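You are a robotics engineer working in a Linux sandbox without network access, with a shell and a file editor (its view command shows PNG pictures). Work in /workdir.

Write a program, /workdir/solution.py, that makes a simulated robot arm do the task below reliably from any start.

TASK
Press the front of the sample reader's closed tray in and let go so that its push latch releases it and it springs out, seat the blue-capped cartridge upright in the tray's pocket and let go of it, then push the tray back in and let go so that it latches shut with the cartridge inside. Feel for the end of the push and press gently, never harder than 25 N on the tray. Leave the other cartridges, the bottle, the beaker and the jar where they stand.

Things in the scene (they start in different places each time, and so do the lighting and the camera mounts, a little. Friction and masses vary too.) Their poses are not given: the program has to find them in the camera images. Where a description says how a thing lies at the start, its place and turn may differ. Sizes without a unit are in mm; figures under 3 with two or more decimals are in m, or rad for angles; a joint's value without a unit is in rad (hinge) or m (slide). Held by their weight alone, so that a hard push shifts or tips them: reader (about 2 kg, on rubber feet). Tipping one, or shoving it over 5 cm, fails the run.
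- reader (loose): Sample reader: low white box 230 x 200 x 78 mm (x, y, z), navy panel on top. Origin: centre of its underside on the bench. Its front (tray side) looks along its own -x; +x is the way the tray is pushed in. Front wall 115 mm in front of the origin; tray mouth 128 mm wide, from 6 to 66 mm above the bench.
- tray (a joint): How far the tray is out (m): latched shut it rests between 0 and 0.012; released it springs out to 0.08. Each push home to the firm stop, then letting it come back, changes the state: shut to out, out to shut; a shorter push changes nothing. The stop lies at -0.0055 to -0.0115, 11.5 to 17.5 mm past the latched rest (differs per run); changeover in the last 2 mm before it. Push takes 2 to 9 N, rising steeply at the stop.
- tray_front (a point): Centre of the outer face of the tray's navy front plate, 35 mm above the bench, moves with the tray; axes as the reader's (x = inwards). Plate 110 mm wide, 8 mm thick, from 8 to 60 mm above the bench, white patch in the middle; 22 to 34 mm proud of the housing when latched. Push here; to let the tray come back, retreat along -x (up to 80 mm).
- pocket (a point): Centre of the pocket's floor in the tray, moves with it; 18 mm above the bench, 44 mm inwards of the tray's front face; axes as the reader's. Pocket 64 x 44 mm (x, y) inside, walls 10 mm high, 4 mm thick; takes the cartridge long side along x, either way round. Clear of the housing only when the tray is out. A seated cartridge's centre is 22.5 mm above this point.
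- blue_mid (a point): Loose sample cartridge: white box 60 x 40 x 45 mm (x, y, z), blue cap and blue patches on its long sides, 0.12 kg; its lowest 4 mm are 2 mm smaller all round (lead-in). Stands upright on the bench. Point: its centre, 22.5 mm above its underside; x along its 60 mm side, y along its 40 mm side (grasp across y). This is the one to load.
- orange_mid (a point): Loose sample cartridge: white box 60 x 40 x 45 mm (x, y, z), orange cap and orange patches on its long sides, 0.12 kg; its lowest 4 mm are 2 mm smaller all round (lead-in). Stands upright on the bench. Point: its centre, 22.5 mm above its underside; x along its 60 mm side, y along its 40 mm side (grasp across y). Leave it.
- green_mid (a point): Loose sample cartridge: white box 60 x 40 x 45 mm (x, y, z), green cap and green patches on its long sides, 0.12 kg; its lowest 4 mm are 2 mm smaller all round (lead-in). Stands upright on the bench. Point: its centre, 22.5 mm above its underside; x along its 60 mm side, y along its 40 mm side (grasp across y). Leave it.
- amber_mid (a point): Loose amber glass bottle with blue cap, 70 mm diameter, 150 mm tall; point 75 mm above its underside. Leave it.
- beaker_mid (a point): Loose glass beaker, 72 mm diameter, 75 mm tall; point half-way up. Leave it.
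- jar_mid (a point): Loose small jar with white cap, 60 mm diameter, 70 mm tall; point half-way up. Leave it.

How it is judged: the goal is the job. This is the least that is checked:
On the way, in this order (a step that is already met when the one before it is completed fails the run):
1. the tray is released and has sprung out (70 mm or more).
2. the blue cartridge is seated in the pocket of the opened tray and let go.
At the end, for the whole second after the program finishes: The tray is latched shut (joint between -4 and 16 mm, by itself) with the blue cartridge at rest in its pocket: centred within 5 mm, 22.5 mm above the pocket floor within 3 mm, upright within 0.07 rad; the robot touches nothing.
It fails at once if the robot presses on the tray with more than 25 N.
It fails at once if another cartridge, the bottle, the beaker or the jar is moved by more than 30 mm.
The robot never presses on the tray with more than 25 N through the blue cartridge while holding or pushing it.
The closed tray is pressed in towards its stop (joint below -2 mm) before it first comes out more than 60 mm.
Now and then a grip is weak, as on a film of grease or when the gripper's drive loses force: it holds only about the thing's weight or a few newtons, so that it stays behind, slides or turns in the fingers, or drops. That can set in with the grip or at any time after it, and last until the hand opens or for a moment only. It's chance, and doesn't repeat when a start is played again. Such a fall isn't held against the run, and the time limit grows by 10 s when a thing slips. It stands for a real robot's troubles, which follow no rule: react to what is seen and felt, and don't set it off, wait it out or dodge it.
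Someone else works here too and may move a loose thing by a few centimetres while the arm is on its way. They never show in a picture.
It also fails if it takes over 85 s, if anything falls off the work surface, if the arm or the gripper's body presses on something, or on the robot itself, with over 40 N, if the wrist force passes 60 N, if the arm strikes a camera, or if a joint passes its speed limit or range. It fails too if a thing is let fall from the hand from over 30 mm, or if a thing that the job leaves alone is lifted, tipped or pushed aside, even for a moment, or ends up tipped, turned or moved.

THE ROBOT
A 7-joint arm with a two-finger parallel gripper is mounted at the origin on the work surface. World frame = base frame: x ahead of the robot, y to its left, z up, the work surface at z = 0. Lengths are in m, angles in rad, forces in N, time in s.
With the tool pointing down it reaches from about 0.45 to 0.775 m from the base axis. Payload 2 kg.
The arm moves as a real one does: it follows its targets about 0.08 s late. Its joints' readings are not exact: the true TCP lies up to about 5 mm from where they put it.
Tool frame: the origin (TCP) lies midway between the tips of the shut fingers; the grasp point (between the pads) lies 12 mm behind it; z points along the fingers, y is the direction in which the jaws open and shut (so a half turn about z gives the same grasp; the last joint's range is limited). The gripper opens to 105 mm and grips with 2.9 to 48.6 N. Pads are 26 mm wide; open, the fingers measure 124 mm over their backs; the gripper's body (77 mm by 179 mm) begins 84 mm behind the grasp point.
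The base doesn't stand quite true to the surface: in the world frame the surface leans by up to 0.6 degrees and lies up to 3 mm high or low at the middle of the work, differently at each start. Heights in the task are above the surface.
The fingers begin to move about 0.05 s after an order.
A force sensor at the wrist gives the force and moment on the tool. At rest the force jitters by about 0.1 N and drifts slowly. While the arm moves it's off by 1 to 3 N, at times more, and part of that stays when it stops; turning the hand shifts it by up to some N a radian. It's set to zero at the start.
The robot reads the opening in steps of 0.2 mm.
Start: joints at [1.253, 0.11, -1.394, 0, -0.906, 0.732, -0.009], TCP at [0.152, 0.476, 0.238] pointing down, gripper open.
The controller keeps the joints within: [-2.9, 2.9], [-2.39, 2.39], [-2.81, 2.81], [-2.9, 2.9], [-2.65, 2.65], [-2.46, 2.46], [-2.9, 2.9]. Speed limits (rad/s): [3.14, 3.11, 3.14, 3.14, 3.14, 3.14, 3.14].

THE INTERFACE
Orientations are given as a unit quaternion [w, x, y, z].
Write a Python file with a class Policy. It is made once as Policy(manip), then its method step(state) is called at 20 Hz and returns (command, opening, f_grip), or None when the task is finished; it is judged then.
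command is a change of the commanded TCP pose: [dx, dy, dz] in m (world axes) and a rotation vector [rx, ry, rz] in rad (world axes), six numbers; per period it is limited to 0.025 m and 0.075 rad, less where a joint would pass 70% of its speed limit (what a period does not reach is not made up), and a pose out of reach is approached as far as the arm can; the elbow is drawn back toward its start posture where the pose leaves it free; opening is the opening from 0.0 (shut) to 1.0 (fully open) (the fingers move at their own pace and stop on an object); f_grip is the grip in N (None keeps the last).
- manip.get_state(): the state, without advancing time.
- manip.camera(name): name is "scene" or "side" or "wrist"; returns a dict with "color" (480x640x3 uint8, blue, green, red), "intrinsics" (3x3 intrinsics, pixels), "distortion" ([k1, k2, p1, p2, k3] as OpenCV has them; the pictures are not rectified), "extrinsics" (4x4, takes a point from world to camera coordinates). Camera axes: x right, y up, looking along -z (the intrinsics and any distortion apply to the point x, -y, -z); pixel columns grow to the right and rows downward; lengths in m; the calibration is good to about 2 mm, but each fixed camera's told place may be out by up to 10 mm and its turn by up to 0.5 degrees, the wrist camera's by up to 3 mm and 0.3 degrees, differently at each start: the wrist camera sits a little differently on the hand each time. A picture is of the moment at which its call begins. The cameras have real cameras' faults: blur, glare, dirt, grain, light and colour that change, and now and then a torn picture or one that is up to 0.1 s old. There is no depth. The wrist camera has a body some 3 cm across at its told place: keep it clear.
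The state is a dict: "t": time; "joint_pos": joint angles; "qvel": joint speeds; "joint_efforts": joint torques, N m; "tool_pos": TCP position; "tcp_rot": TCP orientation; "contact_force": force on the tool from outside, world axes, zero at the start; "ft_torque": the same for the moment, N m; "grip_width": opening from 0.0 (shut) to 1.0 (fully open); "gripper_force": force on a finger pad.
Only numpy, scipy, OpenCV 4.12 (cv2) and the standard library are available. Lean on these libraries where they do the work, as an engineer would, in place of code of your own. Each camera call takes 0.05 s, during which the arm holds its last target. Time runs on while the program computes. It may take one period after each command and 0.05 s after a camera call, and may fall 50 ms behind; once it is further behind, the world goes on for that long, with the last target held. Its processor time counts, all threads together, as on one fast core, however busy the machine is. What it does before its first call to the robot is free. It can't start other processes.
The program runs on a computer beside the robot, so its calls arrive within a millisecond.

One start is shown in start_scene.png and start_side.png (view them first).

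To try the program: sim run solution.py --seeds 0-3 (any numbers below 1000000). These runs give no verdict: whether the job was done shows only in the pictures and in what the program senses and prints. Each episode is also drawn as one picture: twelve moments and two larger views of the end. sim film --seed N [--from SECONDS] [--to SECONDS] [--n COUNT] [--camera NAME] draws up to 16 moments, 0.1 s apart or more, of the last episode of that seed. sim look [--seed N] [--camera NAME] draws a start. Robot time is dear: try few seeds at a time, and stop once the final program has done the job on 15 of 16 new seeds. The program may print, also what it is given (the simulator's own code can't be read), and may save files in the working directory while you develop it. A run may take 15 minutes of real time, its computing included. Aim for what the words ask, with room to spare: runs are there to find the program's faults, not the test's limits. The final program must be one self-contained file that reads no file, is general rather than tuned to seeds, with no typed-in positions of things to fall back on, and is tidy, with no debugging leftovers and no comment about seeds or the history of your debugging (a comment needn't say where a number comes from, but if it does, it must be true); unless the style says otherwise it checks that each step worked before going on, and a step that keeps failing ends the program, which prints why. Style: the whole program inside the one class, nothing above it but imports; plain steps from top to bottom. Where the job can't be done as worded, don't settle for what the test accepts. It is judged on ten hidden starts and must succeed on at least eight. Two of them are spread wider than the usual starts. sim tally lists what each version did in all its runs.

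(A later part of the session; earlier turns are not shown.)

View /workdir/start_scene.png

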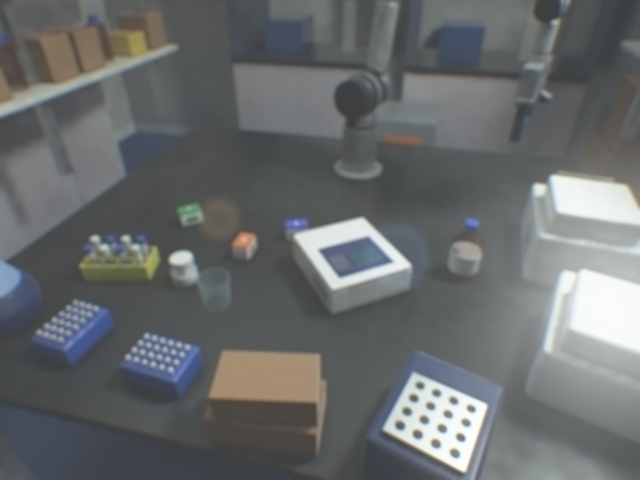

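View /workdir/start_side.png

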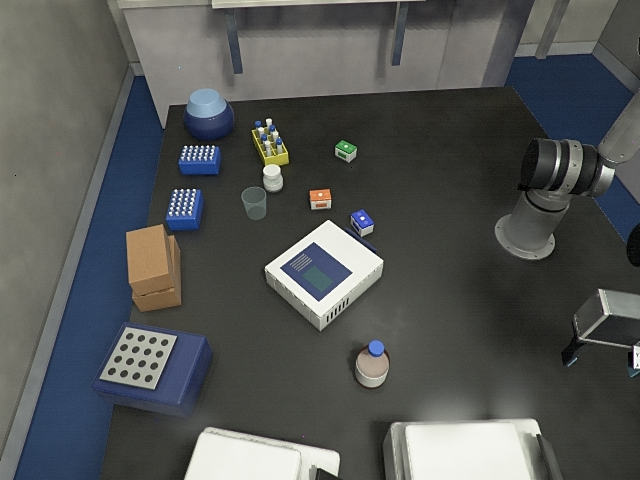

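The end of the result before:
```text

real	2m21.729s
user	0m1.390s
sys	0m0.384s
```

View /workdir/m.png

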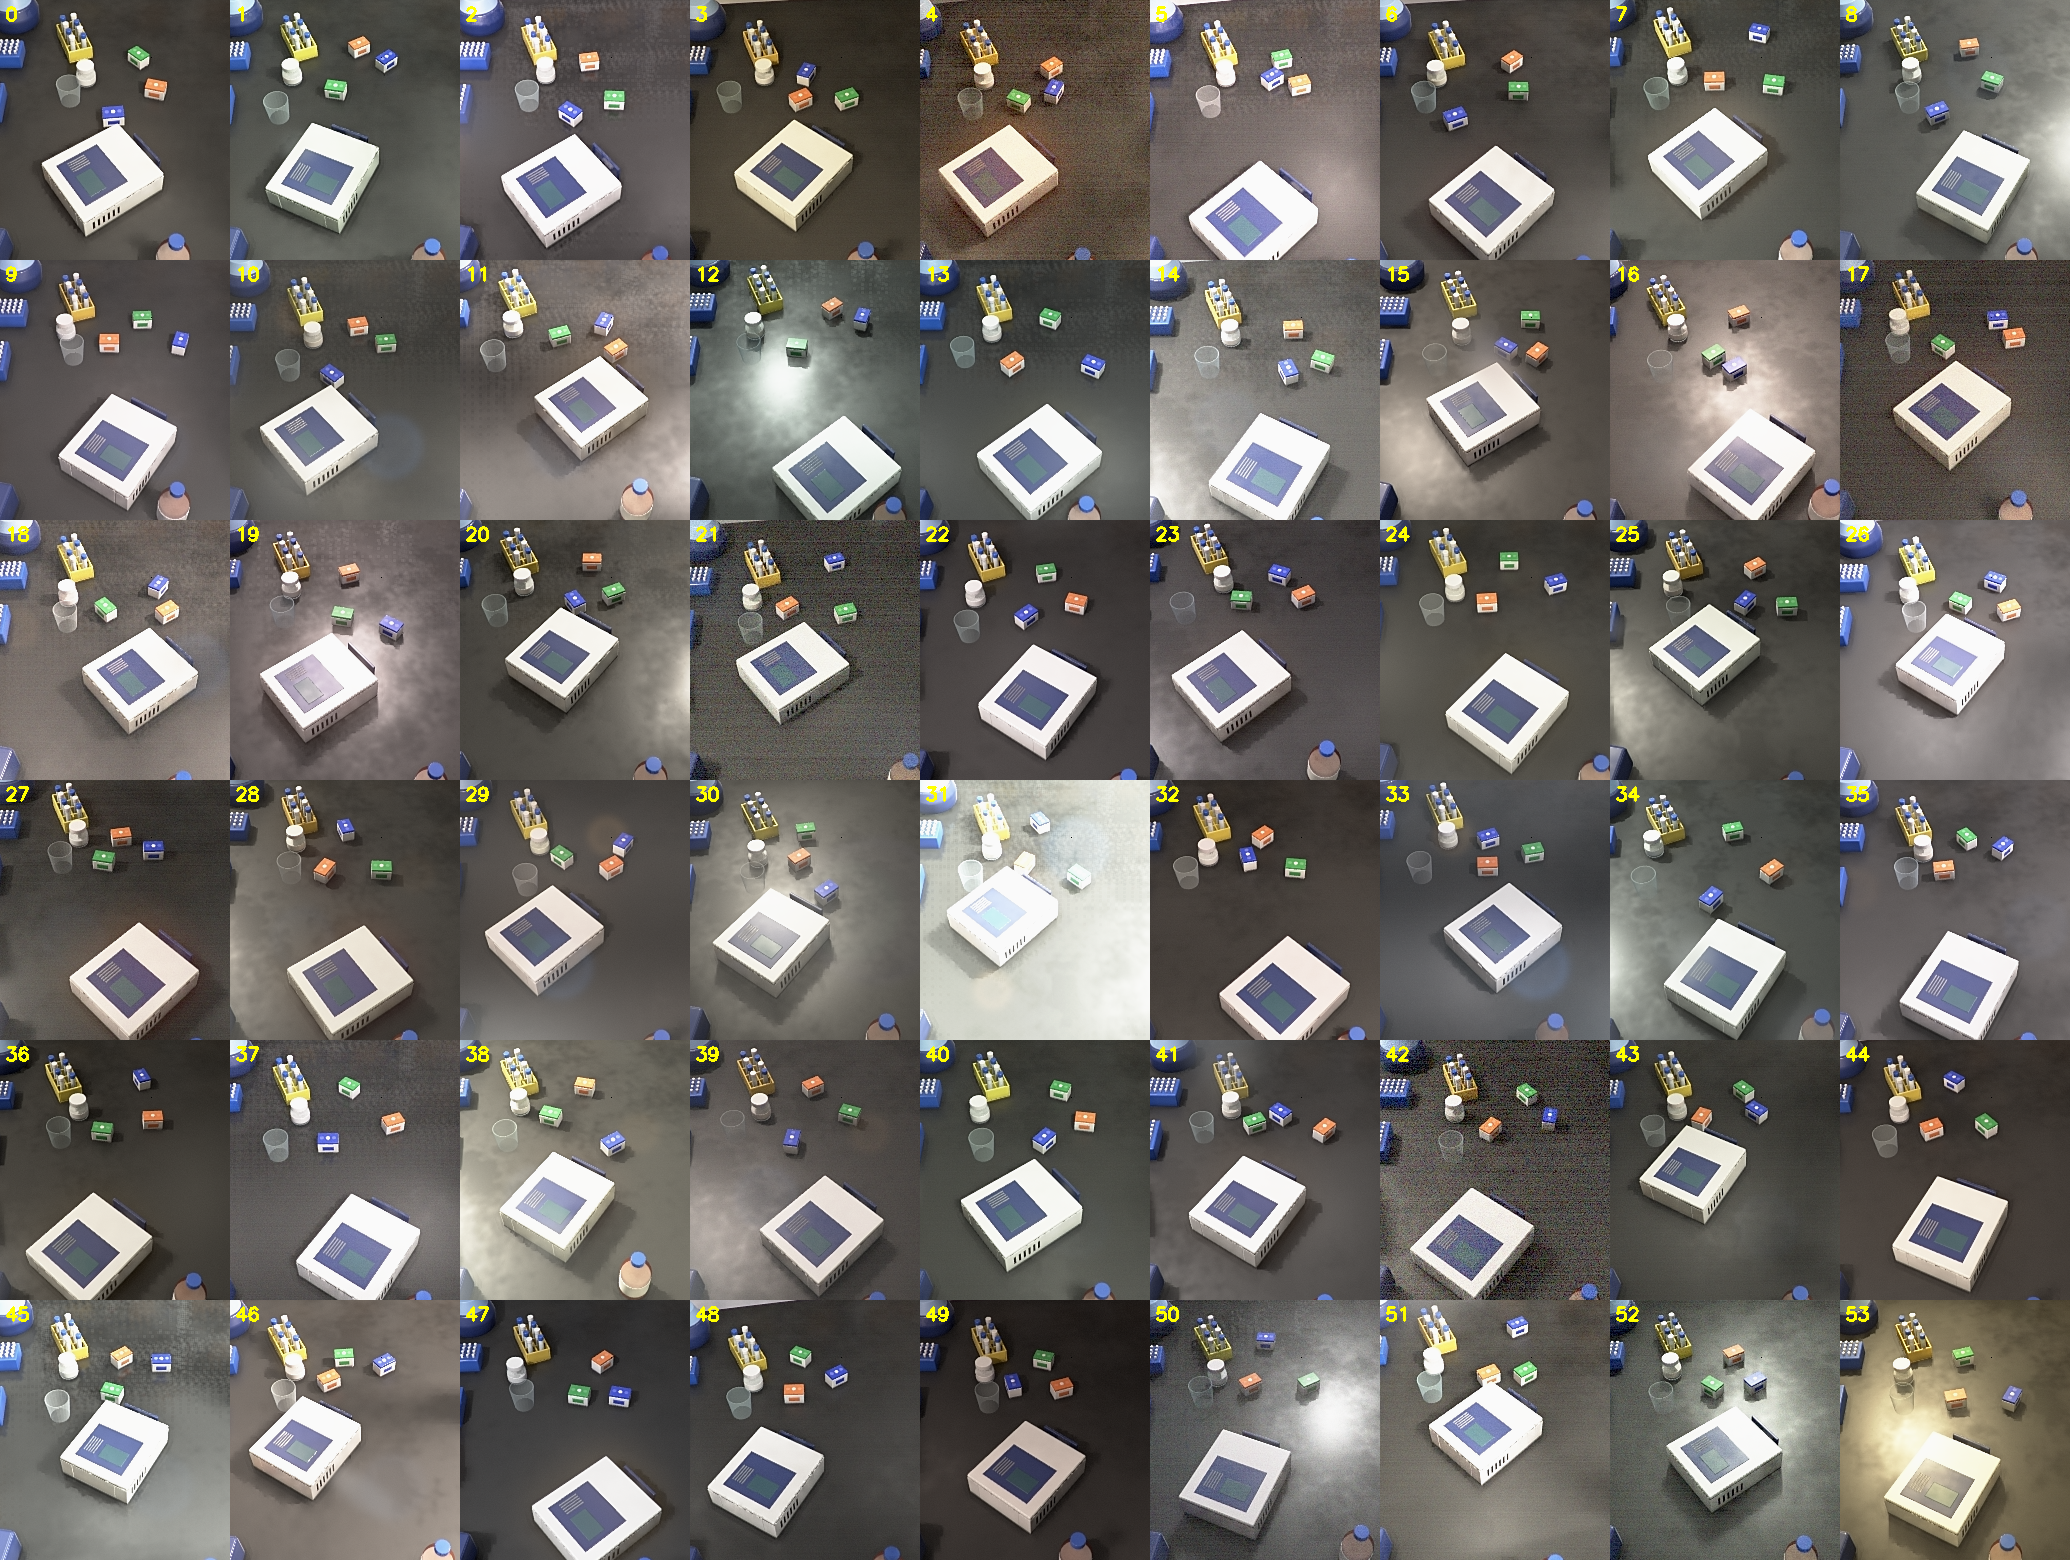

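```bash
cd /workdir; cat > v.py <<'E'
import cv2,numpy as np,pickle,glob
def project(c,P):
    Q=(P@c['extrinsics'][:3,:3].T+c['extrinsics'][:3,3])*[1,-1,-1]
    x,y=Q[...,0]/Q[...,2],Q[...,1]/Q[...,2]; k1,k2,p1,p2,k3=c['distortion']; r=x*x+y*y; g=1+r*(k1+r*(k2+r*k3)); K=c['intrinsics']
    return np.stack([K[0,0]*(x*g+2*p1*x*y+p2*(r+2*x*x))+K[0,2],K[1,1]*(y*g+p1*(r+2*y*y)+2*p2*x*y)+K[1,2]],-1)
def plan(c,o,yaw,z,hx,hy,res):
    X,Y=np.meshgrid(np.arange(-hx,hx+res/2,res),np.arange(-hy,hy+res/2,res))
    P=np.stack([o[0]+X*np.cos(yaw)-Y*np.sin(yaw),o[1]+X*np.sin(yaw)+Y*np.cos(yaw),X*0+z],-1)
    return cv2.remap(c['color'],project(c,P).astype(np.float32),None,cv2.INTER_LINEAR)
E
python3 -c "
from v import *
r=[]
for f in sorted(glob.glob('d/p1_*')):
    D=pickle.load(open(f,'rb'));print(np.linalg.inv(D[0][2]['extrinsics']).round(3))
    r.append(np.hstack([plan(D[i][2],(.68,0),0,.078,.3,.4,.001) for i in (0,1,3)]))
cv2.imwrite('m.png',np.vstack(r))"
```

View /workdir/m.png

```text
[[-0.989 -0.118  0.093  0.684]
 [ 0.15  -0.758  0.635  0.735]
 [-0.004  0.641  0.767  0.957]
 [ 0.     0.     0.     1.   ]]
[[-0.995 -0.077  0.063  0.672]
 [ 0.1   -0.772  0.628  0.733]
 [-0.     0.631  0.776  0.986]
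 [ 0.     0.     0.     1.   ]]
```

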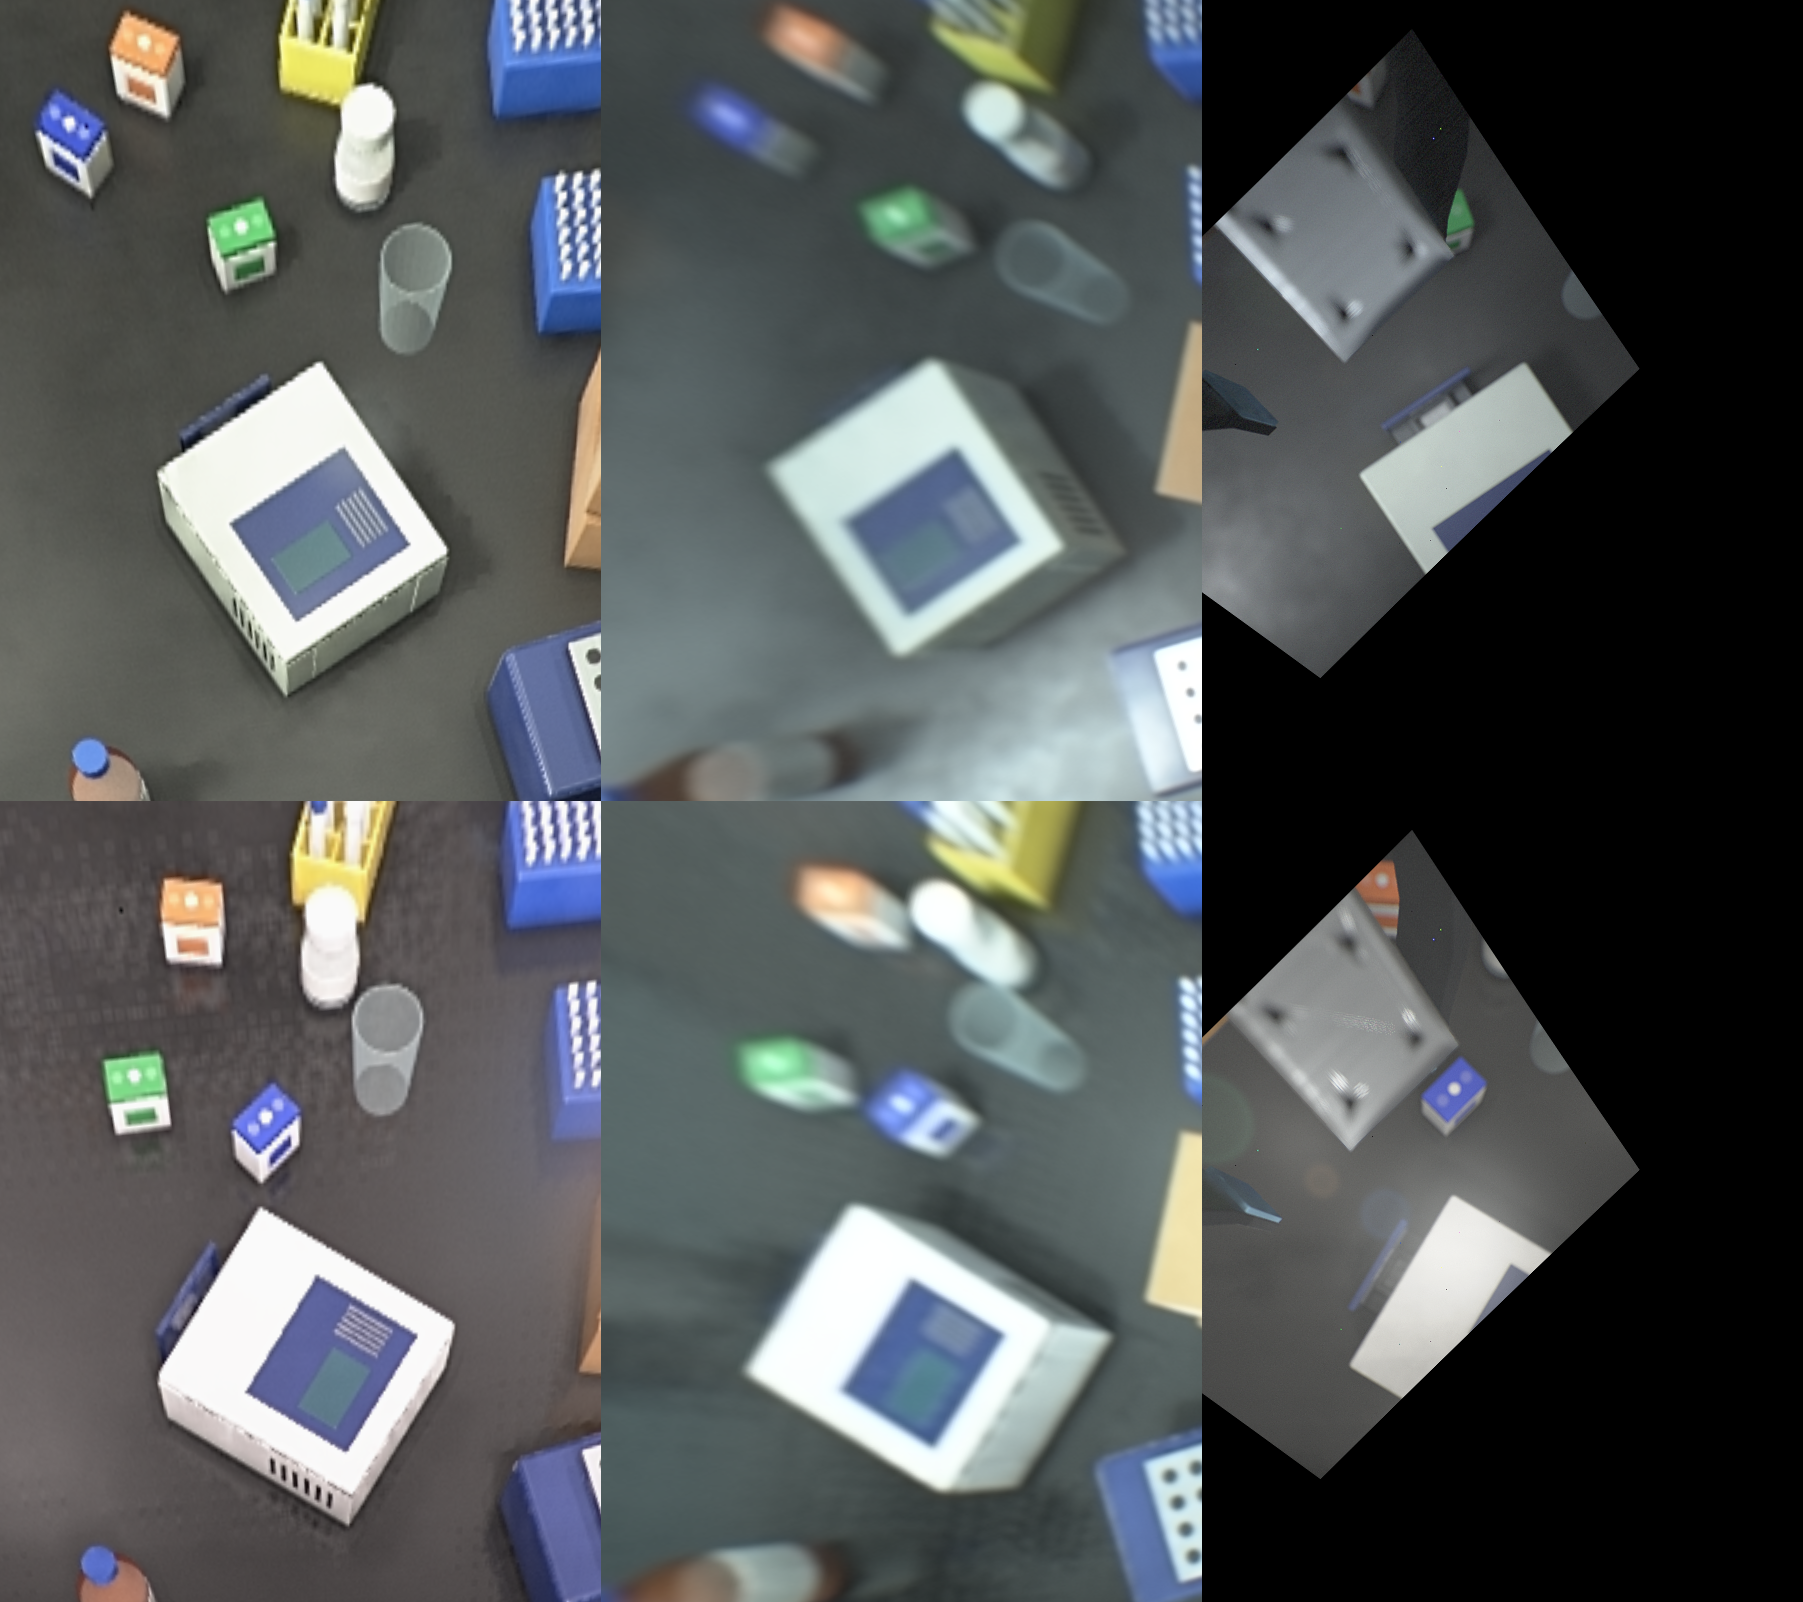

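```bash
cd /workdir; cat > coarse.py <<'E'
from v import *
import time
D=pickle.load(open(sorted(glob.glob('d/p1_*'))[0],'rb')); c0=D[0][2]
def rot(a): return np.array([[np.cos(a),-np.sin(a)],[np.sin(a),np.cos(a)]])
def match(img,res,half,fn,yaws,mask=None):
    g=np.arange(-half,half+res/2,res); G=np.stack(np.meshgrid(g,g),-1); best=(-9,)
    n=len(g)//2
    for a in yaws:
        t=fn(G@rot(a)).astype(np.float32)
        s=cv2.filter2D(img,-1,t)
        if mask is not None: s[~mask]=-9
        _,m,_,l=cv2.minMaxLoc(s)
        if m>best[0]: best=(m,np.array(l),a)
    return best
def box(P,cx,hx,hy,res): return np.clip((hx-abs(P[...,0]-cx))/res+.5,0,1)*np.clip((hy-abs(P[...,1]))/res+.5,0,1)
def reader(c):
    res=.004
    im=plan(c,(.6,0),0,.078,.4,.6,res).astype(np.float32)
    g=im[...,2]; g=g-cv2.GaussianBlur(g,(0,0),4); g=g/(np.sqrt(cv2.GaussianBlur(g*g,(0,0),6))+3)
    def fn(P):
        t=(box(P,0,.115,.1,res)-box(P,.029,.058,.068,res)).astype(np.float32); t=t-cv2.GaussianBlur(t,(0,0),3); return t/abs(t).sum()
    m,l,a=match(g,res,.18,fn,np.radians(np.arange(-180,180,3)))
    return m,np.array([.2,-.6])+l*res,a
def caps(c,rp,ra):
    res=.002
    im=plan(c,(.6,0),0,.045,.3,.6,res).astype(np.float32); b,g,r=cv2.split(im)
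    X,Y=np.meshgrid(np.arange(im.shape[1])*res+.3,np.arange(im.shape[0])*res-.6)
    L=(np.stack([X,Y],-1)-rp)@rot(ra)
    mask=(np.hypot(X,Y)<.82)&~((abs(L[...,0])<.135)&(abs(L[...,1])<.115))
    out=[]
    for f in (b-np.maximum(g,r),g-np.maximum(b,r),r-g-.0*(g-b)):
        def fn(P):
            t=box(P,0,.03,.02,res); o=box(P,0,.04,.03,res)-t; return t/t.sum()-o/o.sum()
        m,l,a=match(f,res,.052,fn,np.radians(np.arange(0,180,6)),mask)
        out.append((m,np.array([.3,-.6])+l*res,a))
    return out
def rect(p,a,x0,x1,hy): return np.array([[x0,-hy],[x1,-hy],[x1,hy],[x0,hy]])@rot(a).T+p
if __name__=='__main__':
  T=[]
  for i in list(range(54))+['s']:
    c=dict(c0,color=cv2.imread(f'L/side_{i}.png' if i!='s' else 'start_side.png')); t=time.process_time()
    m,p,a=reader(c); C=caps(c,p,a); t=time.process_time()-t
    cor=rect(p,a,-.217,-.115,.055); s=''
    im=plan(c,(.62,-.1),0,.045,.25,.35,.002)
    dr=lambda Q,col: cv2.polylines(im,[np.int32((Q-[.37,-.45])/.002)],True,col,1)
    dr(cor,(0,255,255)); dr(rect(p,a,-.115,.115,.1),(0,0,255))
    for n,(mm,q,b) in zip('BGO',C):
        R_=rect(q,b,-.03,.03,.02); dr(R_,(255,255,0)); E=np.concatenate([np.linspace(R_[k],R_[k-1],20) for k in range(4)])
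        d=min(-cv2.pointPolygonTest(np.float32(cor*1000),tuple(e*1000),True) for e in E)
        s+=f' {n} s{mm:.0f} {q.round(2)} {np.degrees(b):.0f} gap {d:.0f}{"!!!" if d<3 else ""} |'
    print(i,f'{m:.2f}',p.round(3),round(np.degrees(a)),'r%.2f'%np.linalg.norm(p+rot(a)@[-.245,0]),s,f'{t:.2f}')
    cv2.putText(im,str(i),(5,20),0,.6,(0,255,255),2);T.append(im[:,:200])
  cv2.imwrite('m.png',np.vstack([np.hstack(T[i:i+11]) for i in range(0,55,11)]))
E
python3 coarse.py
```

View /workdir/m.png

```text
0 0.85 [0.664 0.116] 27 r0.45  B s73 [ 0.61 -0.09] 174 gap 74 | G s48 [ 0.49 -0.34] 126 gap 270 | O s43 [ 0.47 -0.18] 156 gap 131 | 1.29
1 0.88 [0.684 0.112] 57 r0.56  B s65 [ 0.44 -0.31] 36 gap 235 | G s51 [ 0.62 -0.21] 162 gap 79 | O s33 [ 0.52 -0.39] 24 gap 274 | 1.25
2 0.79 [0.672 0.152] 27 r0.46  B s74 [ 0.62 -0.11] 132 gap 115 | G s53 [ 0.48 -0.14] 168 gap 126 | O s29 [0.49 0.39] 150 gap 216 | 1.25
3 0.87 [0.656 0.104] 42 r0.48  B s60 [ 0.58 -0.27] 60 gap 158 | G s48 [ 0.47 -0.14] 18 gap 50 | O s53 [ 0.61 -0.16] 18 gap 82 | 1.22
4 0.87 [0.724 0.112] 33 r0.52  B s79 [ 0.53 -0.19] 60 gap 106 | G s54 [ 0.64 -0.16] 144 gap 96 | O s30 [ 0.53 -0.29] 30 gap 210 | 1.25
5 0.77 [0.672 0.244] 36 r0.48  B s61 [ 0.56 -0.25] 30 gap 290 | G s47 [ 0.52 -0.33] 12 gap 379 | O s18 [ 0.56 -0.31] 114 gap 345 | 1.25
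6 0.87 [0.648 0.196] 39 r0.46  B s70 [ 0.72 -0.1 ] 18 gap 193 | G s54 [ 0.52 -0.19] 168 gap 178 | O s41 [ 0.52 -0.32] 36 gap 305 | 1.24
7 0.80 [0.668 0.068] 36 r0.48  B s60 [0.49 0.32] 66 gap 241 | G s48 [ 0.44 -0.2 ] 162 gap 100 | O s32 [ 0.62 -0.24] 174 gap 132 | 1.25
8 0.92 [0.588 0.152] 51 r0.44  B s64 [ 0.65 -0.11] 18 gap 131 | G s41 [ 0.47 -0.22] 144 gap 137 | O s24 [ 0.52 -0.39] 0 gap 319 | 1.24
9 0.81 [0.624 0.16 ] 48 r0.46  B s74 [ 0.39 -0.2 ] 66 gap 173 | G s43 [ 0.49 -0.33] 174 gap 270 | O s42 [ 0.6  -0.23] 168 gap 180 | 1.23
10 0.77 [0.696 0.116] 30 r0.48  B s64 [ 0.64 -0.1 ] 126 gap 70 | G s41 [ 0.46 -0.21] 0 gap 156 | O s47 [ 0.54 -0.3 ] 6 gap 238 | 1.22
11 0.95 [0.576 0.032] 30 r0.37  B s50 [ 0.49 -0.3 ] 60 gap 156 | G s47 [ 0.63 -0.27] 12 gap 205 | O s18 [0.5  0.33] 30 gap 274 | 1.20
12 0.95 [0.572 0.244] 33 r0.38  B s57 [ 0.39 -0.31] 66 gap 360 | G s28 [ 0.43 -0.34] 150 gap 389 | O s35 [ 0.48 -0.38] 30 gap 435 | 1.20
13 0.86 [0.628 0.196] 33 r0.43  B s71 [ 0.43 -0.11] 144 gap 118 | G s40 [ 0.52 -0.34] 144 gap 338 | O s46 [ 0.66 -0.15] 36 gap 237 | 1.15
14 0.89 [0.632 0.224] 51 r0.48  B s47 [ 0.53 -0.1 ] 102 gap 88 | G s46 [ 0.43 -0.13] 150 gap 162 | O s22 [ 0.5  -0.25] 90 gap 240 | 1.18
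15 0.96 [0.652 0.04 ] 27 r0.44  B s59 [ 0.56 -0.2 ] 132 gap 81 | G s49 [ 0.46 -0.32] 168 gap 197 | O s43 [ 0.47 -0.16] 42 gap 21 | 1.19
16 0.83 [0.58  0.224] 42 r0.40  B s59 [0.4 0.3] 54 gap 95 | G s27 [ 0.63 -0.18] 24 gap 253 | O s17 [0.44 0.33] 60 gap 107 | 1.20
17 0.80 [0.628 0.044] 39 r0.45  B s63 [ 0.44 -0.32] 0 gap 165 | G s47 [ 0.62 -0.22] 132 gap 118 | O s43 [ 0.4  -0.22] 0 gap 93 | 1.19
18 0.85 [0.56  0.076] 30 r0.35  B s60 [0.51 0.36] 66 gap 269 | G s51 [ 0.62 -0.21] 120 gap 190 | O s20 [0.54 0.39] 78 gap 314 | 1.21
19 0.81 [0.692 0.076] 30 r0.48  B s53 [ 0.47 -0.11] 138 gap 43 | G s33 [ 0.6  -0.17] 162 gap 80 | O s18 [ 0.56 -0.34] 120 gap 222 | 1.22
20 0.82 [ 0.648 -0.008] 45 r0.51  B s65 [ 0.59 -0.23] 114 gap 24 | G s45 [ 0.46 -0.25] 18 gap 53 | O s33 [ 0.5  -0.42] 168 gap 201 | 1.22
21 0.82 [0.656 0.036] 30 r0.45  B s63 [ 0.46 -0.41] 12 gap 268 | G s53 [ 0.47 -0.17] 6 gap 25 | O s43 [ 0.64 -0.22] 30 gap 139 | 1.20
22 0.90 [0.624 0.132] 48 r0.46  B s69 [ 0.62 -0.18] 36 gap 129 | G s38 [ 0.53 -0.37] 6 gap 282 | O s51 [ 0.46 -0.21] 156 gap 135 | 1.20
23 0.93 [0.712 0.068] 33 r0.51  B s62 [ 0.52 -0.36] 150 gap 234 | G s42 [ 0.66 -0.26] 168 gap 152 | O s42 [ 0.46 -0.24] 18 gap 137 | 1.16
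24 0.85 [0.604 0.168] 42 r0.42  B s61 [ 0.38 -0.29] 12 gap 255 | G s41 [ 0.51 -0.43] 174 gap 389 | O s46 [ 0.61 -0.24] 174 gap 221 | 1.21
25 0.97 [ 0.668 -0.028] 39 r0.51  B s60 [ 0.52 -0.22] 48 gap -9!!! | G s43 [ 0.4  -0.19] 174 gap 55 | O s41 [ 0.47 -0.38] 24 gap 152 | 1.21
26 0.69 [0.628 0.008] 48 r0.50  B s53 [0.46 0.4 ] 60 gap 403 | G s38 [ 0.57 -0.23] 144 gap 29 | O s21 [0.47 0.44] 18 gap 455 | 1.22
27 0.77 [0.596 0.2  ] 36 r0.40  B s55 [ 0.46 -0.27] 174 gap 276 | G s42 [ 0.62 -0.25] 162 gap 287 | O s45 [ 0.55 -0.35] 0 gap 365 | 1.22
28 0.98 [0.632 0.2  ] 27 r0.42  B s63 [ 0.56 -0.39] 102 gap 422 | G s47 [ 0.48 -0.18] 168 gap 211 | O s40 [ 0.65 -0.21] 54 gap 284 | 1.23
29 0.82 [0.7   0.052] 36 r0.51  B s56 [ 0.42 -0.29] 48 gap 185 | G s35 [ 0.62 -0.26] 132 gap 125 | O s45 [ 0.48 -0.19] 24 gap 72 | 1.27
30 0.89 [0.708 0.056] 45 r0.55  B s47 [ 0.54 -0.1 ] 36 gap -21!!! | G s37 [ 0.57 -0.38] 0 gap 224 | O s22 [ 0.6  -0.25] 24 gap 85 | 1.24
31 0.50 [ 0.7   -0.028] 39 r0.54  B s26 [ 0.71 -0.36] 108 gap 173 | G s6 [ 0.48 -0.13] 120 gap 1!!! | O s6 [0.43 0.45] 12 gap 508 | 1.30
32 0.88 [0.6   0.244] 36 r0.41  B s72 [ 0.64 -0.26] 96 gap 338 | G s50 [ 0.5 -0.2] 162 gap 240 | O s46 [ 0.58 -0.36] 36 gap 416 | 1.29
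33 0.77 [0.604 0.056] 33 r0.41  B s54 [ 0.59 -0.35] 12 gap 251 | G s32 [ 0.46 -0.26] 6 gap 132 | O s46 [ 0.61 -0.22] 174 gap 146 | 1.27
34 0.94 [0.636 0.18 ] 51 r0.48  B s65 [ 0.65 -0.09] 42 gap 96 | G s43 [ 0.54 -0.38] 6 gap 333 | O s41 [ 0.45 -0.17] 30 gap 138 | 1.32
35 0.95 [0.628 0.216] 54 r0.48  B s63 [ 0.43 -0.28] 42 gap 272 | G s48 [ 0.53 -0.34] 120 gap 310 | O s27 [ 0.63 -0.2 ] 0 gap 197 | 1.29
36 0.95 [0.704 0.216] 39 r0.52  B s51 [ 0.47 -0.43] 102 gap 442 | G s44 [ 0.63 -0.2 ] 162 gap 212 | O s52 [ 0.47 -0.23] 174 gap 257 | 1.26
37 0.91 [0.612 0.232] 48 r0.45  B s69 [ 0.65 -0.16] 174 gap 201 | G s44 [ 0.55 -0.4 ] 138 gap 398 | O s37 [ 0.44 -0.2 ] 12 gap 216 | 1.26
38 0.94 [0.668 0.08 ] 48 r0.51  B s55 [0.5  0.26] 66 gap 200 | G s40 [ 0.66 -0.27] 156 gap 146 | O s21 [ 0.53 -0.36] 48 gap 212 | 1.31
39 0.96 [0.596 0.176] 36 r0.40  B s58 [ 0.63 -0.16] 72 gap 204 | G s39 [ 0.44 -0.25] 150 gap 221 | O s44 [ 0.54 -0.4 ] 24 gap 388 | 1.26
40 0.85 [0.664 0.104] 30 r0.45  B s68 [ 0.57 -0.15] 42 gap 94 | G s41 [ 0.48 -0.37] 150 gap 292 | O s45 [ 0.43 -0.21] 162 gap 155 | 1.24
41 0.99 [0.668 0.092] 48 r0.51  B s68 [ 0.53 -0.26] 132 gap 126 | G s48 [ 0.62 -0.24] 18 gap 120 | O s45 [ 0.41 -0.17] 36 gap 116 | 1.25
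42 0.89 [0.692 0.196] 45 r0.52  B s73 [ 0.42 -0.22] 72 gap 243 | G s48 [ 0.47 -0.35] 120 gap 336 | O s42 [ 0.6  -0.21] 42 gap 178 | 1.27
43 0.87 [ 0.696 -0.036] 54 r0.60  B s58 [ 0.48 -0.26] 132 gap 68 | G s40 [ 0.51 -0.37] 126 gap 138 | O s48 [ 0.66 -0.26] 54 gap 26 | 1.25
44 0.96 [0.644 0.164] 57 r0.51  B s57 [ 0.56 -0.43] 138 gap 350 | G s46 [ 0.49 -0.2 ] 120 gap 143 | O s51 [ 0.66 -0.22] 18 gap 168 | 1.23
45 0.76 [0.62  0.036] 51 r0.49  B s50 [ 0.43 -0.3 ] 168 gap 134 | G s43 [ 0.6  -0.19] 150 gap 39 | O s21 [0.46 0.43] 18 gap 422 | 1.22
46 0.84 [0.72  0.008] 48 r0.58  B s46 [0.44 0.34] 60 gap 384 | G s45 [ 0.58 -0.35] 174 gap 143 | O s17 [ 0.64 -0.22] 132 gap 13 | 1.18
47 0.96 [0.596 0.24 ] 30 r0.40  B s68 [ 0.46 -0.15] 156 gap 205 | G s38 [ 0.58 -0.18] 162 gap 264 | O s47 [ 0.49 -0.32] 36 gap 372 | 1.21
48 0.79 [0.724 0.116] 51 r0.57  B s67 [ 0.49 -0.25] 24 gap 178 | G s41 [ 0.59 -0.36] 144 gap 244 | O s52 [ 0.63 -0.19] 174 gap 85 | 1.22
49 0.85 [0.648 0.112] 45 r0.48  B s54 [ 0.65 -0.23] 96 gap 156 | G s31 [ 0.54 -0.33] 156 gap 223 | O s46 [ 0.51 -0.2 ] 12 gap 90 | 1.11
50 0.92 [0.7   0.128] 57 r0.57  B s51 [ 0.56 -0.43] 168 gap 337 | G s15 [ 0.46 -0.21] 18 gap 162 | O s39 [ 0.63 -0.23] 24 gap 120 | 1.04
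51 0.66 [ 0.636 -0.036] 36 r0.47  B s58 [0.53 0.37] 66 gap 390 | G s49 [ 0.49 -0.26] 30 gap 21 | O s19 [0.53 0.41] 24 gap 435 | 1.03
52 0.84 [0.628 0.06 ] 30 r0.42  B s43 [0.48 0.33] 60 gap 243 | G s33 [ 0.63 -0.22] 132 gap 152 | O s17 [ 0.55 -0.33] 126 gap 216 | 1.04
53 0.76 [0.66  0.148] 54 r0.52  B s60 [ 0.43 -0.14] 54 gap 121 | G s43 [ 0.54 -0.35] 12 gap 264 | O s15 [0.57 0.35] 108 gap 226 | 1.05
s 0.87 [0.6   0.084] 36 r0.41  B s66 [ 0.47 -0.08] 108 gap -24!!! | G s34 [ 0.46 -0.42] 132 gap 296 | O s48 [ 0.57 -0.2 ] 0 gap 127 | 1.00
```

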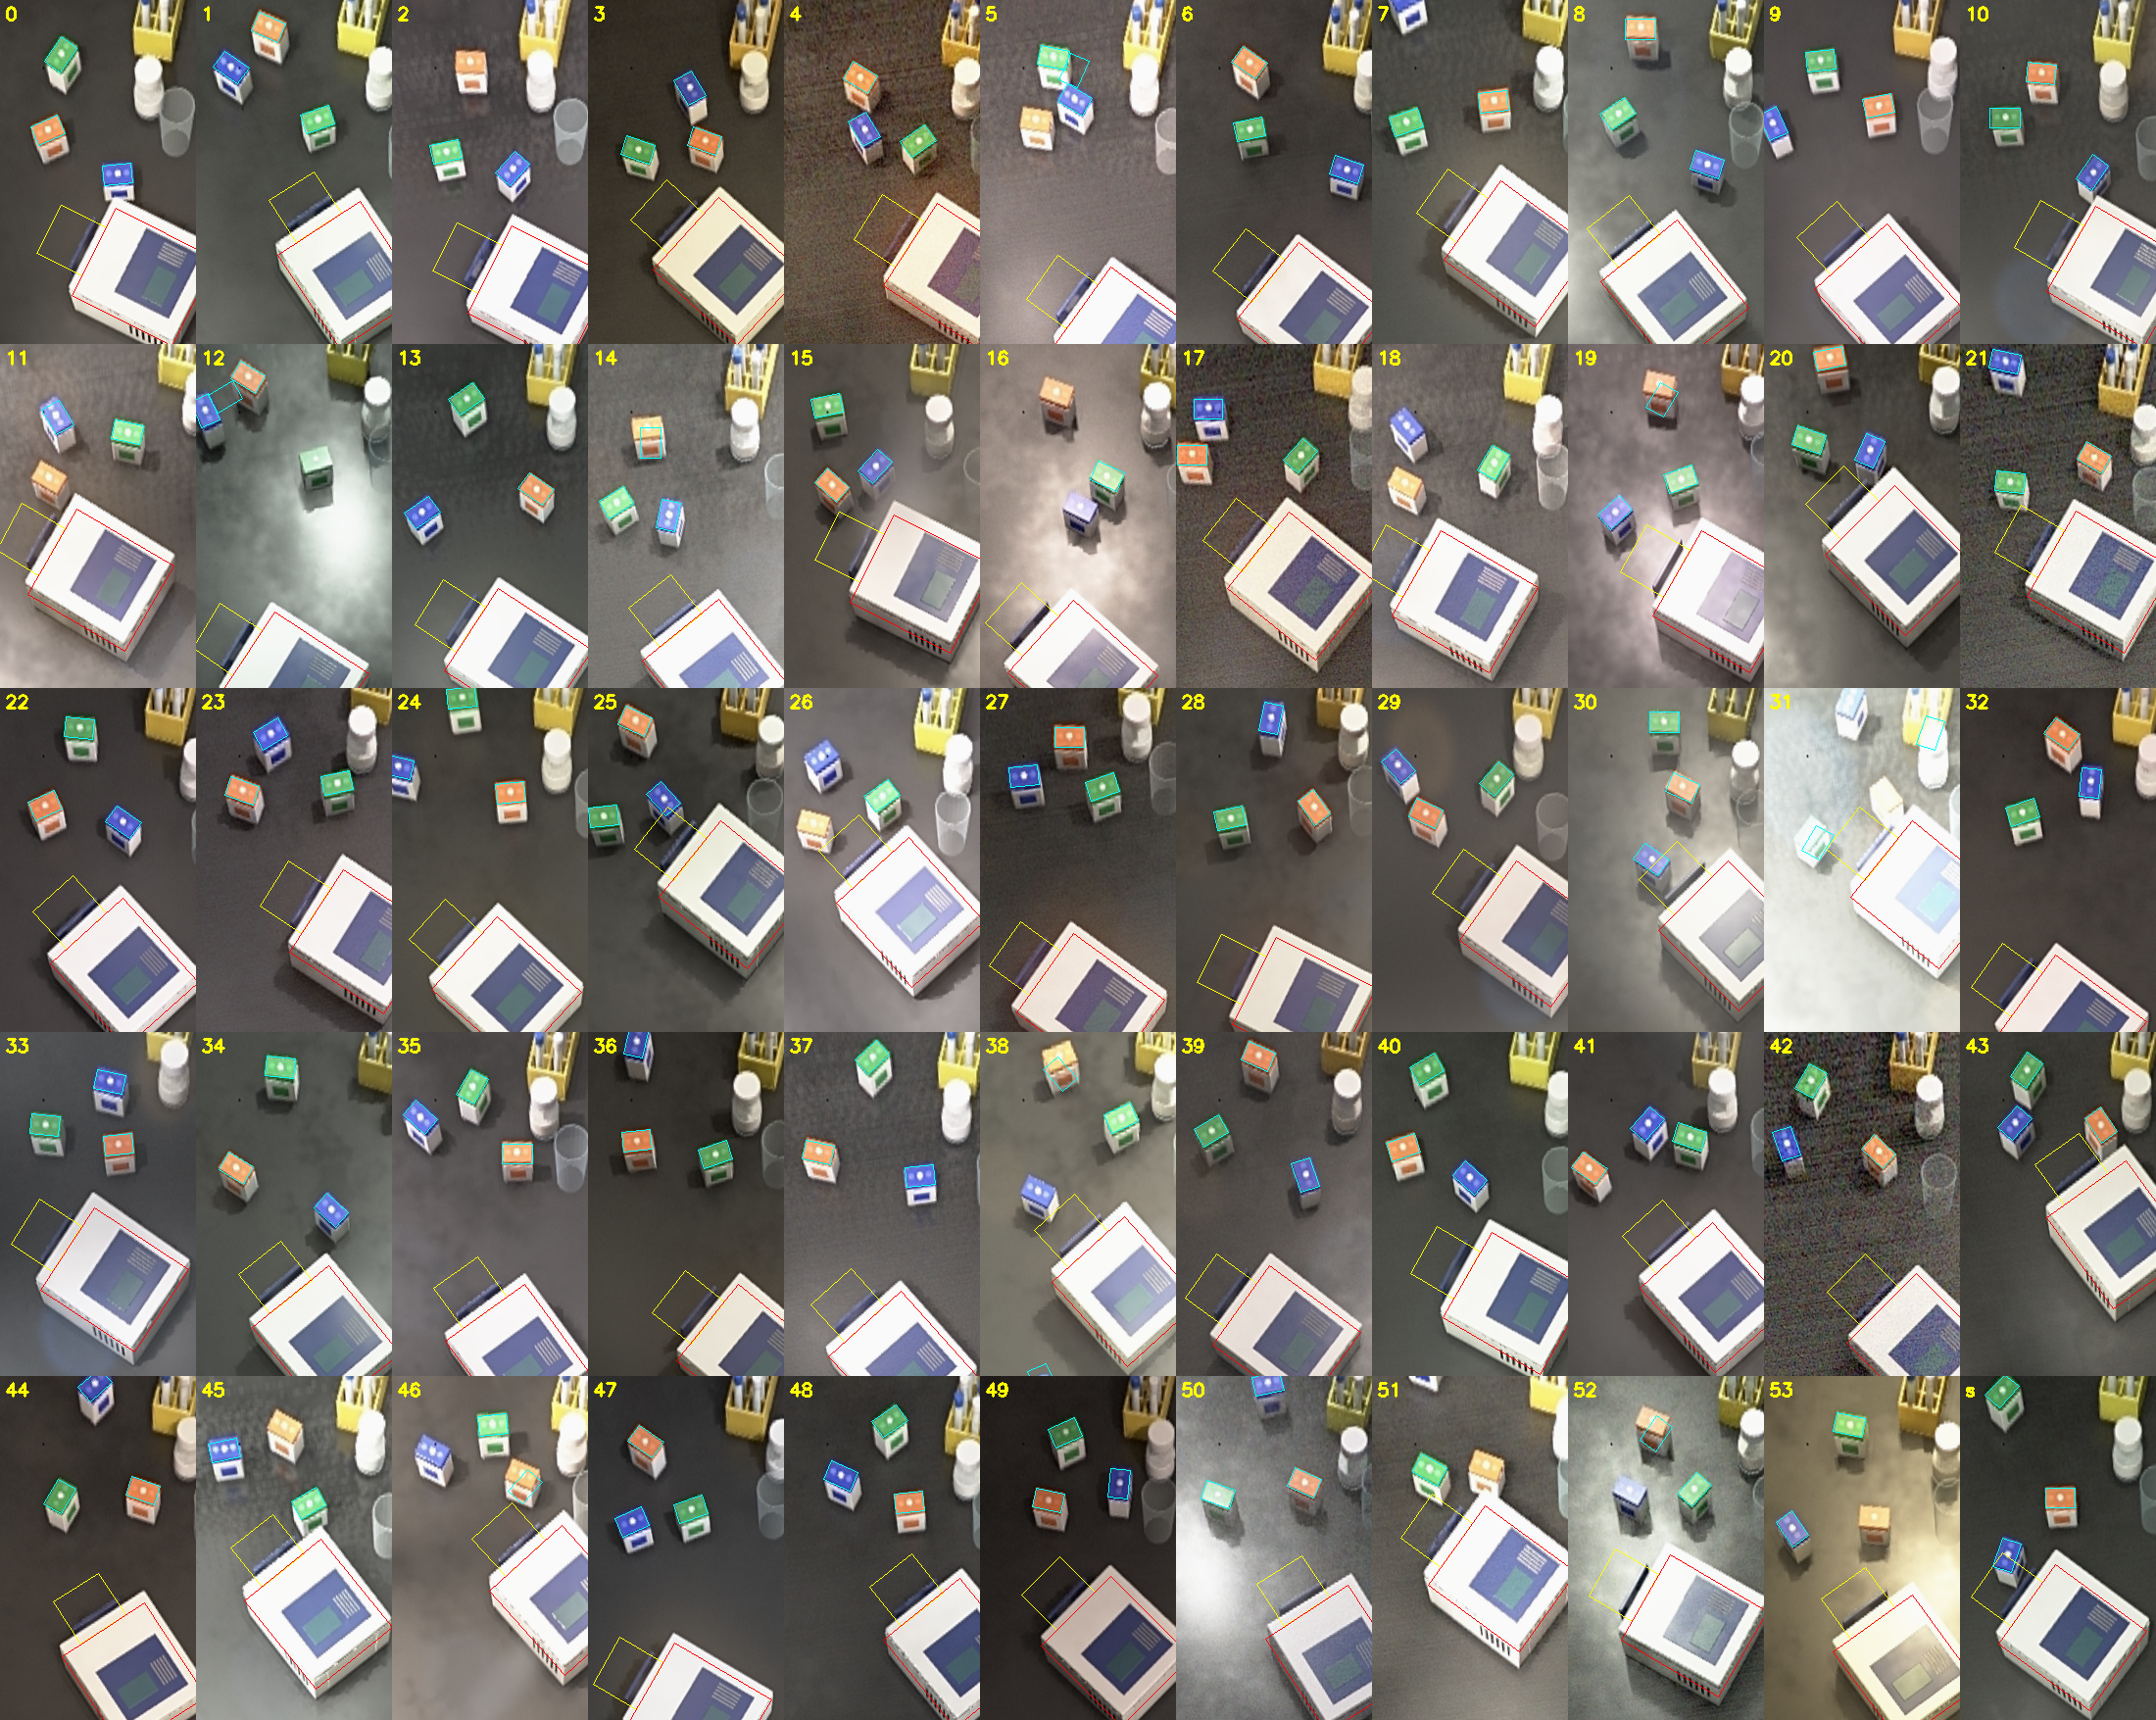

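```bash
cd /workdir; cat > core.py <<'E'
import cv2
import numpy as np
from scipy.optimize import least_squares
from scipy.spatial.transform import Rotation
import pickle, time
np.set_printoptions(precision=4,suppress=True,linewidth=200)

class Policy:
    def __init__(self, manip):
        cv2.setNumThreads(1)
        self.manip = manip
        self.state = manip.get_state()
        self.target = np.array(self.state["tool_pos"])
        self.target_rot = Rotation.from_quat(self.state["tcp_rot"], scalar_first=True)
        self.opening = 0.105
        self.steps = self.job()
        self.LOG=[];self.SH=[];self.tag=''
    def step(self, state):
        self.state = state
        self.LOG.append((self.tag,self.target.copy(),state))
        r=next(self.steps, None)
        if r is None: pickle.dump((self.LOG,self.SH),open('d/p2_%.3f.pkl'%time.time(),'wb'))
        return r
    def command(self, pos, rot=None):
        rot = self.target_rot if rot is None else rot
        change = np.r_[pos - self.target, (rot * self.target_rot.inv()).as_rotvec()]
        self.target, self.target_rot = np.array(pos), rot
        return change, self.opening / 0.105, 25.0
    def wait(self,s):
        for _ in range(round(s*20)): yield self.command(self.target)
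    def move(self,pos,yaw=None,speed=.25):
        p0,r0=self.target,self.target_rot
        turn=np.zeros(3) if yaw is None else (Rotation.from_euler('yz',[np.pi,yaw])*r0.inv()).as_rotvec()
        n=int(20*max(np.linalg.norm(pos-p0)/speed,np.linalg.norm(turn)/.9))+6
        for u in np.linspace(0,1,n+1)[1:]:
            u=u*u*(3-2*u)
            yield self.command(p0+(pos-p0)*u,Rotation.from_rotvec(turn*u)*r0)
    def shot(self,name,n=2):
        cs=[self.manip.camera(name) for _ in range(n)]
        c=dict(cs[-1],color=np.mean([c['color'] for c in cs],0).astype(np.float32))
        self.SH.append((self.tag,name,self.manip.get_state(),cs))
        return c
    def job(self):
        import sys; sys.path.insert(0,'/workdir')
        import coarse
        c=self.shot('side',1); self.shot('scene',1)
        m,p,a=coarse.reader(c); C=coarse.caps(c,p,a); print(p,a,C)
        W=lambda x,y,z: np.r_[p+coarse.rot(a)@[x,y],z]
        yield from self.move(W(-.13,0,.28),a); yield from self.wait(.5); self.tag='hi'; self.shot('wrist')
        yield from self.move(W(-.30,0,.25),a); yield from self.wait(.5); self.tag='corr'; self.shot('wrist')
        print(self.target,self.state['tool_pos'],self.state['joint_pos'])
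        self.opening=0
        yield from self.move(W(-.18,0,.11),a); yield from self.wait(.5); self.tag='lo'; self.shot('wrist')
        yield from self.move(W(-.18,0,.032),a,.1); yield from self.wait(.5); self.tag='pre'; self.shot('wrist')
        d=np.r_[np.cos(a),np.sin(a),0]
        def push():
            f0=self.state['contact_force'].copy(); self.tag='push'
            for i in range(400):
                f=-(self.state['contact_force']-f0)@d
                if f>14: break
                yield self.command(self.target+d*.0005)
            self.tag='hold'; yield from self.wait(.3)
            self.tag='back'
        yield from push()
        yield from self.move(W(-.245,0,.032),a,.06); yield from self.wait(.3);print(self.target,self.state['tool_pos'],self.state['joint_pos'])
        self.tag='up'
        yield from self.move(W(-.245,0,.11),a);
        yield from self.move(W(-.173,0,.11),a); yield from self.wait(.5); self.tag='open'; self.shot('wrist')
        self.opening=.075
        _,q,b=C[0]; b=(b+np.pi/2)%np.pi-np.pi/2
        B=lambda x,y,z: np.r_[q+coarse.rot(b)@[x,y],z]
        yield from self.move(B(-.077,.018,.12),b); yield from self.wait(.5); self.tag='cap'; self.shot('wrist')
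        yield from self.move(B(0,0,.07),b); yield from self.wait(.5); self.tag='cap2'; self.shot('wrist')
        yield from self.move(B(0,0,.02),b,.1); self.opening=0; self.tag='grip'; yield from self.wait(1);  self.shot('wrist')
        yield from self.move(B(0,0,.11),b); yield from self.wait(.3); self.tag='lift'; self.shot('wrist')
        yield from self.move(W(-.173,0,.11),a); yield from self.wait(.5); self.tag='hover'; self.shot('wrist')
        yield from self.move(W(-.173,0,.06),a); yield from self.wait(.5); self.tag='hover2'; self.shot('wrist');self.shot('side',1)
        f0=self.state['contact_force'].copy(); self.tag='down'
        for i in range(80):
            if (self.state['contact_force']-f0)[2]>5: break
            yield self.command(self.target+[0,0,-.0005])
        yield from self.wait(.5); self.shot('wrist')
E
sim run core.py --seeds 1; sim run core.py --seeds 39
```

```text
seed 1: ran (47.77 s, 1.22 s of it while the program computed)
  peaks (forces smoothed over 0.04 s; joint_speed as a share of its limit): {'wrist_N': 16.73, 'joint_speed': 0.24}
  printed:
    [0.684 0.112] 0.9948376736367679 [(64.93217468261719, array([ 0.442, -0.312]), np.float64(0.6283185307179586)), (50.81745910644531, array([ 0.618, -0.206]), np.float64(2.827433388230814)), (33.38681411743164, array([ 0.518, -0.394]), np.float64(0.4188790204786391))]
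    [ 0.5206 -0.1396  0.25  ] [ 0.5208 -0.1397  0.2506] [-0.2716  0.2093 -1.2617  0.0016 -0.8752  0.7949 -1.2656]
    [ 0.5506 -0.0935  0.032 ] [ 0.5506 -0.0931  0.0326] [-0.1767  0.4148 -1.5182  0.0016 -0.7122  0.4959 -1.1719]
seed 1 drawn, picture: /workdir/pics/film_4_1.png
1 run
seed 39: ran (51.54 s, 1.24 s of it while the program computed)
  peaks (forces smoothed over 0.04 s; joint_speed as a share of its limit): {'wrist_N': 18.16, 'joint_speed': 0.35}
  printed:
    [0.596 0.172] 0.6283185307179586 [(60.065799713134766, array([ 0.634, -0.156]), np.float64(1.2566370614359172)), (40.616310119628906, array([ 0.444, -0.24 ]), np.float64(2.6179938779914944)), (47.33622741699219, array([ 0.54 , -0.388]), np.float64(0.4188790204786391))]
    [ 0.3533 -0.0043  0.25  ] [ 0.3536 -0.0043  0.2504] [-0.0249 -0.2809 -1.7098  0.0001 -1.051   0.661  -0.6534]
    [0.3978 0.028  0.032 ] [0.3977 0.0282 0.0325] [ 0.0589  0.0233 -1.9748  0.0007 -0.7953  0.3472 -0.5697]
seed 39 drawn, picture: /workdir/pics/film_5_39.png
1 run
```

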